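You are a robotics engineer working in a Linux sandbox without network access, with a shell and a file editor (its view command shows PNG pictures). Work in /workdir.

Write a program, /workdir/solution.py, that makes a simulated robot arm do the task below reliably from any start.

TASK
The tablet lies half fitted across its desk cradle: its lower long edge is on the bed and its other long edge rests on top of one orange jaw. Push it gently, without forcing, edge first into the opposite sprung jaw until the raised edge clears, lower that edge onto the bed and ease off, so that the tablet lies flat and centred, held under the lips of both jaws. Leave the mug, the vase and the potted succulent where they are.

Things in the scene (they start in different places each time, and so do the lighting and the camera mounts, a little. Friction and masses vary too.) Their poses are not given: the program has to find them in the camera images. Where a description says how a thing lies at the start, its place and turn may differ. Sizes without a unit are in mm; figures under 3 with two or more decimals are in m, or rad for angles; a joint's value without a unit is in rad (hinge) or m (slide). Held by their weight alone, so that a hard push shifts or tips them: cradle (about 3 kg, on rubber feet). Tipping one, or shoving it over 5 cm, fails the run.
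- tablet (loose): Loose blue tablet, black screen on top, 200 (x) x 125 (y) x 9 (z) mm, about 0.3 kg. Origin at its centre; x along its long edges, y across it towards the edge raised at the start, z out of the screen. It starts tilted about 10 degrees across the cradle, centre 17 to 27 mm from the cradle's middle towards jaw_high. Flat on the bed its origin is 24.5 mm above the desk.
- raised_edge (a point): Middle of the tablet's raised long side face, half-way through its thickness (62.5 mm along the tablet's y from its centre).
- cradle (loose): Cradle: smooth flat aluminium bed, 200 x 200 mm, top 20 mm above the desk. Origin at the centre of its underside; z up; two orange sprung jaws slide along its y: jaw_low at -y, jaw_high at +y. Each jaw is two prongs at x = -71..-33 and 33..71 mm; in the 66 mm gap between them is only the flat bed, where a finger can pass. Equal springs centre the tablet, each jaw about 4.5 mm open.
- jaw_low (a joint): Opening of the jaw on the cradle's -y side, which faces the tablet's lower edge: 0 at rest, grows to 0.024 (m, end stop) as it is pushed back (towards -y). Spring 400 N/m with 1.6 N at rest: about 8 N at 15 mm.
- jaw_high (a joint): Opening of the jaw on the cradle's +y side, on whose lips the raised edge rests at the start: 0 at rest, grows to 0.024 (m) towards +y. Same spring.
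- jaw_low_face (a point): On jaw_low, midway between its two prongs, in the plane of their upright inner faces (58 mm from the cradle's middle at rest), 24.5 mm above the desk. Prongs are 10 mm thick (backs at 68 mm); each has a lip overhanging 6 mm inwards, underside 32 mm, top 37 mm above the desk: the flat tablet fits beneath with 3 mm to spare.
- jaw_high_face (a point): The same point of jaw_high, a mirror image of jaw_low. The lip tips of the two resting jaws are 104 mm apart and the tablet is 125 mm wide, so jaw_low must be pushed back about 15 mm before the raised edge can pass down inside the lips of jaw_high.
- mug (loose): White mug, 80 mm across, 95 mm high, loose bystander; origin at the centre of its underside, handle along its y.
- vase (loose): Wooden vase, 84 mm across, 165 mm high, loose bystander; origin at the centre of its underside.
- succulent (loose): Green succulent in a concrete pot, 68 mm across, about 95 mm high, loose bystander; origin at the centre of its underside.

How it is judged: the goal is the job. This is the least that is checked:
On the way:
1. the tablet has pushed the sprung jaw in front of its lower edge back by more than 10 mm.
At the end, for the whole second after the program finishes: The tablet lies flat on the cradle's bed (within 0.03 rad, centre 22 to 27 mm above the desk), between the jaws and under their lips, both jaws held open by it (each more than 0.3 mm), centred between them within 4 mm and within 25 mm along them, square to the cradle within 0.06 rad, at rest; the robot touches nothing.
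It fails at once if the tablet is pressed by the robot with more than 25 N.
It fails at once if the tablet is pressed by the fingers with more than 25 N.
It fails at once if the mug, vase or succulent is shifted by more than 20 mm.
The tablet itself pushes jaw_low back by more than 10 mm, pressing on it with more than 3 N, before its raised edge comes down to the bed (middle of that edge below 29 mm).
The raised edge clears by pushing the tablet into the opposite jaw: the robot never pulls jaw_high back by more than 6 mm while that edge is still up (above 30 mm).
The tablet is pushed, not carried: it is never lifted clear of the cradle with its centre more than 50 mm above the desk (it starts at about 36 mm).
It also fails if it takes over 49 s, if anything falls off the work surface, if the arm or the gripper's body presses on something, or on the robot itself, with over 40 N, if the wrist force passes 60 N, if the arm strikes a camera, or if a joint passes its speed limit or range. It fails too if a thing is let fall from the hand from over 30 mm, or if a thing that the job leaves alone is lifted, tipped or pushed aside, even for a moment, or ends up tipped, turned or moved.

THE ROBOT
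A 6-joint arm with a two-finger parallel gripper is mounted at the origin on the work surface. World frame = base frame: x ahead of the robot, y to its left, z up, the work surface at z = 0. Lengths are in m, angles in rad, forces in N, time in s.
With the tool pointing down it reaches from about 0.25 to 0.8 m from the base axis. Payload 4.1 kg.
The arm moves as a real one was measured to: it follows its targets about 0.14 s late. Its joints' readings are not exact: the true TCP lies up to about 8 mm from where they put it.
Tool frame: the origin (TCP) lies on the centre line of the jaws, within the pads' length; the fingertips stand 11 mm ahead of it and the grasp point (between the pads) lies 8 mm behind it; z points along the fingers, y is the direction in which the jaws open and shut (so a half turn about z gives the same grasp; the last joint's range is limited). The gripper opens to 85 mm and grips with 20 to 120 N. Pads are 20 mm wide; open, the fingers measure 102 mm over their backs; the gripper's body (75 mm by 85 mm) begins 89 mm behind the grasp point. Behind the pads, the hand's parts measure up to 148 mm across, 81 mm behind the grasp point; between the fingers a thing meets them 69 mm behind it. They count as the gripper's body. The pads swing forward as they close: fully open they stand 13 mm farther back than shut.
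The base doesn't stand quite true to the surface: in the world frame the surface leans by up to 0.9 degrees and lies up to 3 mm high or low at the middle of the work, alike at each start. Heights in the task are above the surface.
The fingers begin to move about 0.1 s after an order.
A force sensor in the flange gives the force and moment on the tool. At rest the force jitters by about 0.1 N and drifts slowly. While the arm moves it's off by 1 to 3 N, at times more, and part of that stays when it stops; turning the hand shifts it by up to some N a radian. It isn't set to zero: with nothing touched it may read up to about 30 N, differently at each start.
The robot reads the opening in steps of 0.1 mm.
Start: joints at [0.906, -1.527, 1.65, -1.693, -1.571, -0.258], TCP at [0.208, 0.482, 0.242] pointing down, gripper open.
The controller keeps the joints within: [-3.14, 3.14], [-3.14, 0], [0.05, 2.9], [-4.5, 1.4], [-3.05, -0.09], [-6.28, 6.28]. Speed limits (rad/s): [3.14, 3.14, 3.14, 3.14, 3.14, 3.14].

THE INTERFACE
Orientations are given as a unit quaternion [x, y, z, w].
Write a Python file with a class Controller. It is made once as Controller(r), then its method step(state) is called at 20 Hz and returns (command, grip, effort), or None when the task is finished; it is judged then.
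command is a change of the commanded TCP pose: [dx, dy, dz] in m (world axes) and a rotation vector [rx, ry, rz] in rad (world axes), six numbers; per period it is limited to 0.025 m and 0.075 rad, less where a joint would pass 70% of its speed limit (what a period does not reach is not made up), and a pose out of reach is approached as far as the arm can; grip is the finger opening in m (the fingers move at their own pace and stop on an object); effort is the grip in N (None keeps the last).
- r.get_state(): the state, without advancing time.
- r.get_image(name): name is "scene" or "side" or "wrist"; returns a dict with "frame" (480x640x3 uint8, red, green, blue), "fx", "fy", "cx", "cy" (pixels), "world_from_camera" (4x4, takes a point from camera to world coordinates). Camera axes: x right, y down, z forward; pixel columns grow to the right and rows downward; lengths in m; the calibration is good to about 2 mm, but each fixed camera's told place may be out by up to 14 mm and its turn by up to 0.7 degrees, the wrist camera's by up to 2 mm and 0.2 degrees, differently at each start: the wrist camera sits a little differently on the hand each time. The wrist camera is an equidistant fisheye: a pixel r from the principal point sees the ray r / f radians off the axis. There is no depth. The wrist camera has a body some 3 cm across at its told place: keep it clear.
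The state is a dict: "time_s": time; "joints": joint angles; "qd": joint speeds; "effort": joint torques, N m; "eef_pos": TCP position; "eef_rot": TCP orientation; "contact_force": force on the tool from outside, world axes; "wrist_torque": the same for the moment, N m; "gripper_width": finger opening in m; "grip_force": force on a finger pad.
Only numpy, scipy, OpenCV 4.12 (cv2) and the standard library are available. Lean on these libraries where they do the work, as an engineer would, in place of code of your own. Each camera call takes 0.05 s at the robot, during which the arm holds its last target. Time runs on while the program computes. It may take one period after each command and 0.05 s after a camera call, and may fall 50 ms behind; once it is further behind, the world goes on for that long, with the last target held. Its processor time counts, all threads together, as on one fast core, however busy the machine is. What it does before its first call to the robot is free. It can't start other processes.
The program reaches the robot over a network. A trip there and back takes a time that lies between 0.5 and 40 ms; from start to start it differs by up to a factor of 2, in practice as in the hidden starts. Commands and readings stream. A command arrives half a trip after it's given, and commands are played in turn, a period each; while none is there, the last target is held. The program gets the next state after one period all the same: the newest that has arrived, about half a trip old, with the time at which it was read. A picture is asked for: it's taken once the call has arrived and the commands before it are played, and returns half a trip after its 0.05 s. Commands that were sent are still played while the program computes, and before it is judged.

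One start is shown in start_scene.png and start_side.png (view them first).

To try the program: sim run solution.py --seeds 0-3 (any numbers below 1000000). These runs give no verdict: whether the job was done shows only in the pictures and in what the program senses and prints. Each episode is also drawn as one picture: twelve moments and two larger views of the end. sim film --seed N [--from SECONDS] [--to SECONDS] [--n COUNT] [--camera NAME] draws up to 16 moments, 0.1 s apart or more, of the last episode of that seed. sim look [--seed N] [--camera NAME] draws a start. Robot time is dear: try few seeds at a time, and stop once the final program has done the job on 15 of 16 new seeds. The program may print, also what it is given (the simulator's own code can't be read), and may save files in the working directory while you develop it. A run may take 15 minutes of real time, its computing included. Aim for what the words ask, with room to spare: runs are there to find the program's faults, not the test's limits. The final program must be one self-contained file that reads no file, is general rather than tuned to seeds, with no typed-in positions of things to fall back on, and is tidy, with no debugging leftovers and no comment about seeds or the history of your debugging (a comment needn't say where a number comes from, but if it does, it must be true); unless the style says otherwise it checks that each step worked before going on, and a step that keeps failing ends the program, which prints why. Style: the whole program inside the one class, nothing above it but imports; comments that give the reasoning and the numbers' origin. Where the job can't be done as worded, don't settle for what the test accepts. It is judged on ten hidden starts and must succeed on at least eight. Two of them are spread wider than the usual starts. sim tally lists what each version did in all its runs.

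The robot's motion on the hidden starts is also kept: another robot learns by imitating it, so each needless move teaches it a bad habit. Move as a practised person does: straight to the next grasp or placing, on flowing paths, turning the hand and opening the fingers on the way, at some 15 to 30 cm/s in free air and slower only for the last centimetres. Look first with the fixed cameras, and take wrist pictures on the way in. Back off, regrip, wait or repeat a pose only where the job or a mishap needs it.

View /workdir/start_scene.png

View /workdir/start_side.png

```bash
cd /workdir; ls -la; sim --help; sim run --help; sim look --help; sim film --help; nproc; python3 -V
```

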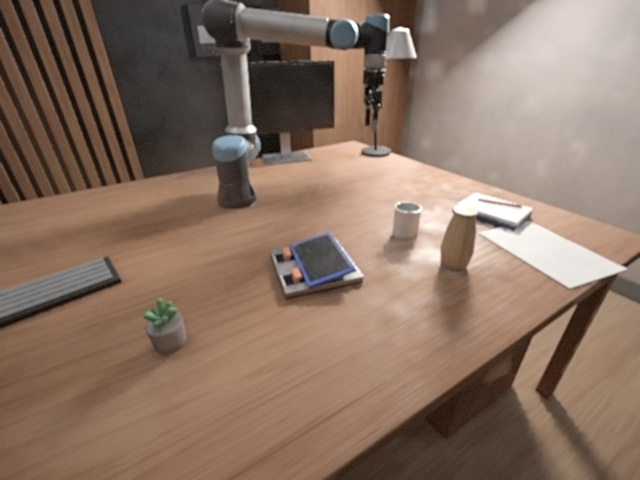

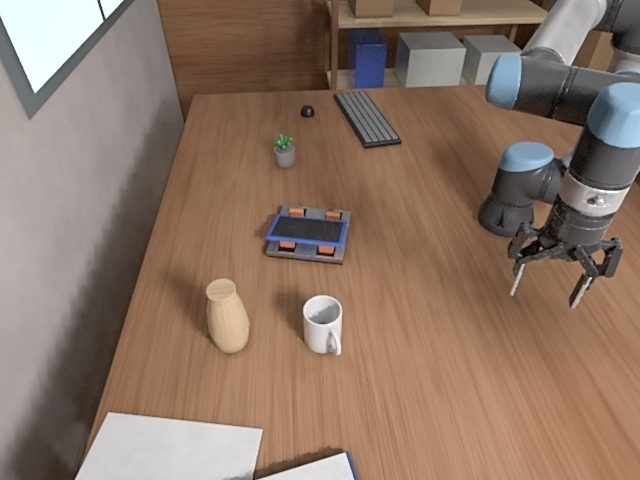

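```text
total 772
drwxr-xr-x  3 agent agent   4096 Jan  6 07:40 .
drwxr-xr-x 23 root  root    4096 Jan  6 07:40 ..
drwxr-xr-x  2 agent agent   4096 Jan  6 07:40 pics
-rw-r--r--  1 agent agent 390438 Jan  1  1970 start_scene.png
-rw-r--r--  1 agent agent 381255 Jan  1  1970 start_side.png
usage: sim [-h] {run,look,film,tally} ...

positional arguments:
  {run,look,film,tally}

options:
  -h, --help            show this help message and exit
usage: sim run [-h] [--seeds SEEDS] [--film] program

positional arguments:
  program

options:
  -h, --help     show this help message and exit
  --seeds SEEDS
  --film
usage: sim look [-h] [--seed SEED] [--camera CAMERA]

options:
  -h, --help       show this help message and exit
  --seed SEED
  --camera CAMERA
usage: sim film [-h] [--seed SEED] [--from START] [--to STOP] [--n N]
                [--camera CAMERA]

options:
  -h, --help       show this help message and exit
  --seed SEED
  --from START
  --to STOP
  --n N
  --camera CAMERA
4
Python 3.13.15
```

```bash
cd /workdir; for s in 0 1 2; do sim look --seed $s; done; sim look --seed 0 --camera wrist; ls pics; python3 -c "import matplotlib; print('mpl')"; pip list 2>/dev/null
```

```text
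picture: /workdir/pics/look_1.png
picture: /workdir/pics/look_2.png
picture: /workdir/pics/look_3.png
picture: /workdir/pics/look_4.png
look_1.png
look_2.png
look_3.png
look_4.png
Traceback (most recent call last):
  File "<string>", line 1, in <module>
    import matplotlib; print('mpl')
    ^^^^^^^^^^^^^^^^^
ModuleNotFoundError: No module named 'matplotlib'
```

View /workdir/pics/look_1.png

View /workdir/pics/look_2.png

View /workdir/pics/look_3.png

View /workdir/pics/look_4.png

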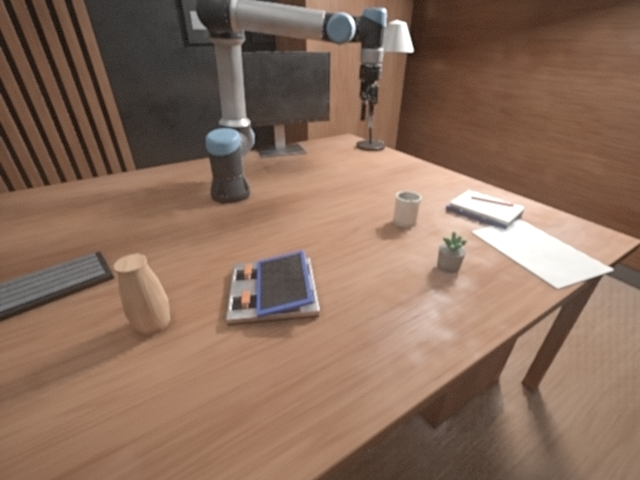

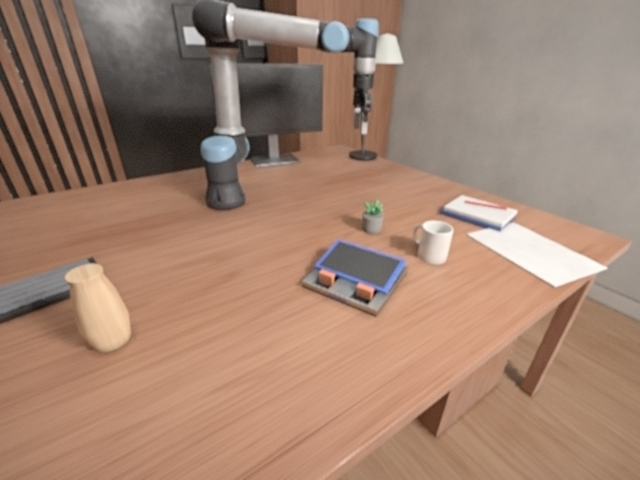

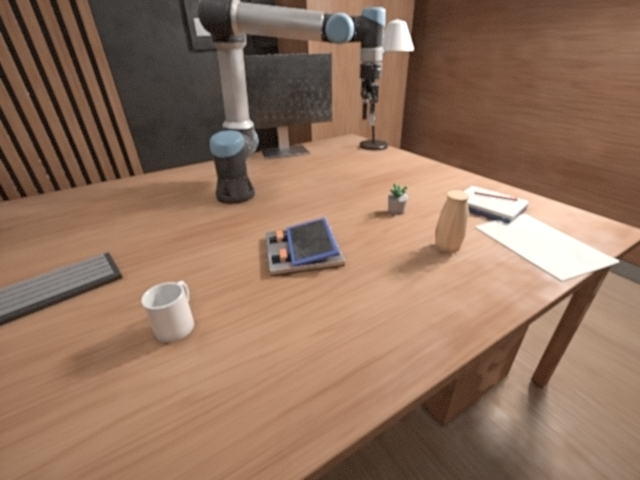

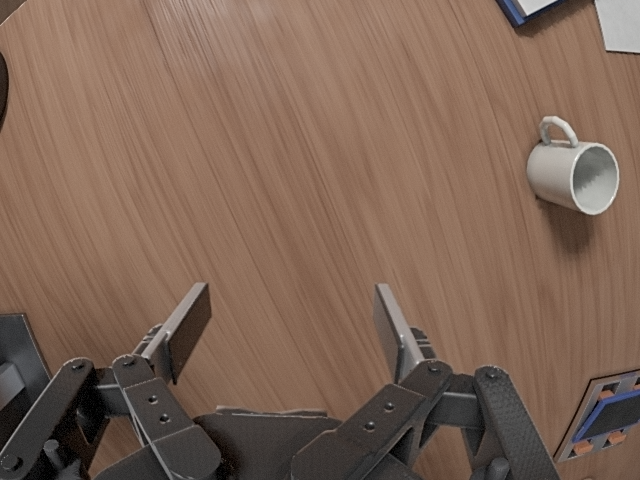

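```bash
cd /workdir; mkdir -p dev data; cat > dev/cap.py <<'E'
import numpy as np, pickle, time
class Controller:
    def __init__(s,r): s.r=r
    def step(s,st):
        d={n:s.r.get_image(n) for n in ('scene','side','wrist')}
        d['state']=st
        key='%.5f'%d['scene']['world_from_camera'][0,3]
        pickle.dump(d,open('/workdir/data/cap_%d.pkl'%(time.time()*1000),'wb'))
        np.set_printoptions(precision=4,suppress=True)
        print(st)
        for n in ('scene','side','wrist'): print(n,{k:v for k,v in d[n].items() if k!='frame'})
        return None
E
time sim run dev/cap.py --seeds 0-1; ls data
```

```text
seed 0: ran (1.57 s)
  peaks (forces smoothed over 0.04 s; joint_speed as a share of its limit): {'wrist_N': 0.02, 'joint_speed': 0.0}
  printed:
    {'time_s': 0.0, 'joints': array([ 0.9059, -1.5271,  1.6496, -1.6932, -1.5708, -0.2581]), 'qd': array([ 0.0003, -0.0005, -0.0017, -0.0003, -0.0014,  0.0001]), 'effort': array([  0.146 , -24.9833, -22.9573,  -2.5123,   0.0178,   0.0022]), 'eef_pos': array([0.2077, 0.4821, 0.2422]), 'eef_rot': array([ 0.8354,  0.5497, -0.    ,  0.    ]), 'contact_force': array([  3.5193,   6.0996, -10.1744]), 'wrist_torque': array([ 0.1442, -0.1997, -0.069 ]), 'grip_force': 0.0, 'gripper_width': 0.08534599999999999}
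    scene {'fx': 329.96530801905845, 'fy': 329.96530801905845, 'cx': 320.53317477469335, 'cy': 241.01294408655315, 'world_from_camera': array([[ 0.5458,  0.4481, -0.708 ,  1.1807],
           [ 0.8378, -0.2805,  0.4684, -0.3584],
           [ 0.0113, -0.8488, -0.5285,  0.5461],
           [ 0.    ,  0.    ,  0.    ,  1.    ]])}
    side {'fx': 443.40023722185344, 'fy': 443.40023722185344, 'cx': 324.07289801753063, 'cy': 231.98585858963364, 'world_from_camera': array([[-0.9981,  0.024 , -0.0564,  0.6084],
           [ 0.0587,  0.6353, -0.77  ,  0.9401],
           [ 0.0174, -0.7719, -0.6355,  0.7751],
           [ 0.    ,  0.    ,  0.    ,  1.    ]])}
    wrist {'fx': 371.64829954431775, 'fy': 371.64829954431775, 'cx': 314.6208416280618, 'cy': 239.72567140702242, 'world_from_camera': array([[ 0.9184, -0.3813, -0.1052,  0.2512],
           [-0.3956, -0.8857, -0.243 ,  0.5495],
           [-0.0005,  0.2648, -0.9643,  0.4186],
           [ 0.    ,  0.    ,  0.    ,  1.    ]])}
seed 1: ran (1.54 s)
  peaks (forces smoothed over 0.04 s; joint_speed as a share of its limit): {'wrist_N': 0.02, 'joint_speed': 0.0}
  printed:
    {'time_s': 0.0, 'joints': array([ 0.9059, -1.5271,  1.6496, -1.6932, -1.5708, -0.2581]), 'qd': array([-0.0007,  0.0002, -0.0015,  0.0002,  0.0014,  0.0014]), 'effort': array([  0.1472, -24.9904, -22.9546,  -2.5115,   0.0238,   0.0051]), 'eef_pos': array([0.2077, 0.4821, 0.2422]), 'eef_rot': array([ 0.8354,  0.5497, -0.    ,  0.    ]), 'contact_force': array([ 0.7247, -6.2887, -2.6364]), 'wrist_torque': array([-0.0589,  0.0289, -0.0728]), 'grip_force': 0.0, 'gripper_width': 0.08534599999999999}
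    scene {'fx': 329.96530801905845, 'fy': 329.96530801905845, 'cx': 320.53317477469335, 'cy': 241.01294408655315, 'world_from_camera': array([[ 0.5647,  0.419 , -0.7111,  1.1872],
           [ 0.8251, -0.2683,  0.4971, -0.3773],
           [ 0.0175, -0.8674, -0.4972,  0.5   ],
           [ 0.    ,  0.    ,  0.    ,  1.    ]])}
    side {'fx': 443.40023722185344, 'fy': 443.40023722185344, 'cx': 324.07289801753063, 'cy': 231.98585858963364, 'world_from_camera': array([[-0.9955,  0.0742, -0.0597,  0.6081],
           [ 0.0933,  0.6342, -0.7675,  0.9536],
           [-0.019 , -0.7696, -0.6383,  0.7905],
           [ 0.    ,  0.    ,  0.    ,  1.    ]])}
    wrist {'fx': 371.64829954431775, 'fy': 371.64829954431775, 'cx': 314.6208416280618, 'cy': 239.72567140702242, 'world_from_camera': array([[ 0.9184, -0.3813, -0.1052,  0.2512],
           [-0.3956, -0.8857, -0.243 ,  0.5495],
           [-0.0005,  0.2648, -0.9643,  0.4186],
           [ 0.    ,  0.    ,  0.    ,  1.    ]])}
2 run
cap_1799221350443.pkl
cap_1799221350508.pkl

real	0m2.034s
user	0m0.022s
sys	0m0.005s
```

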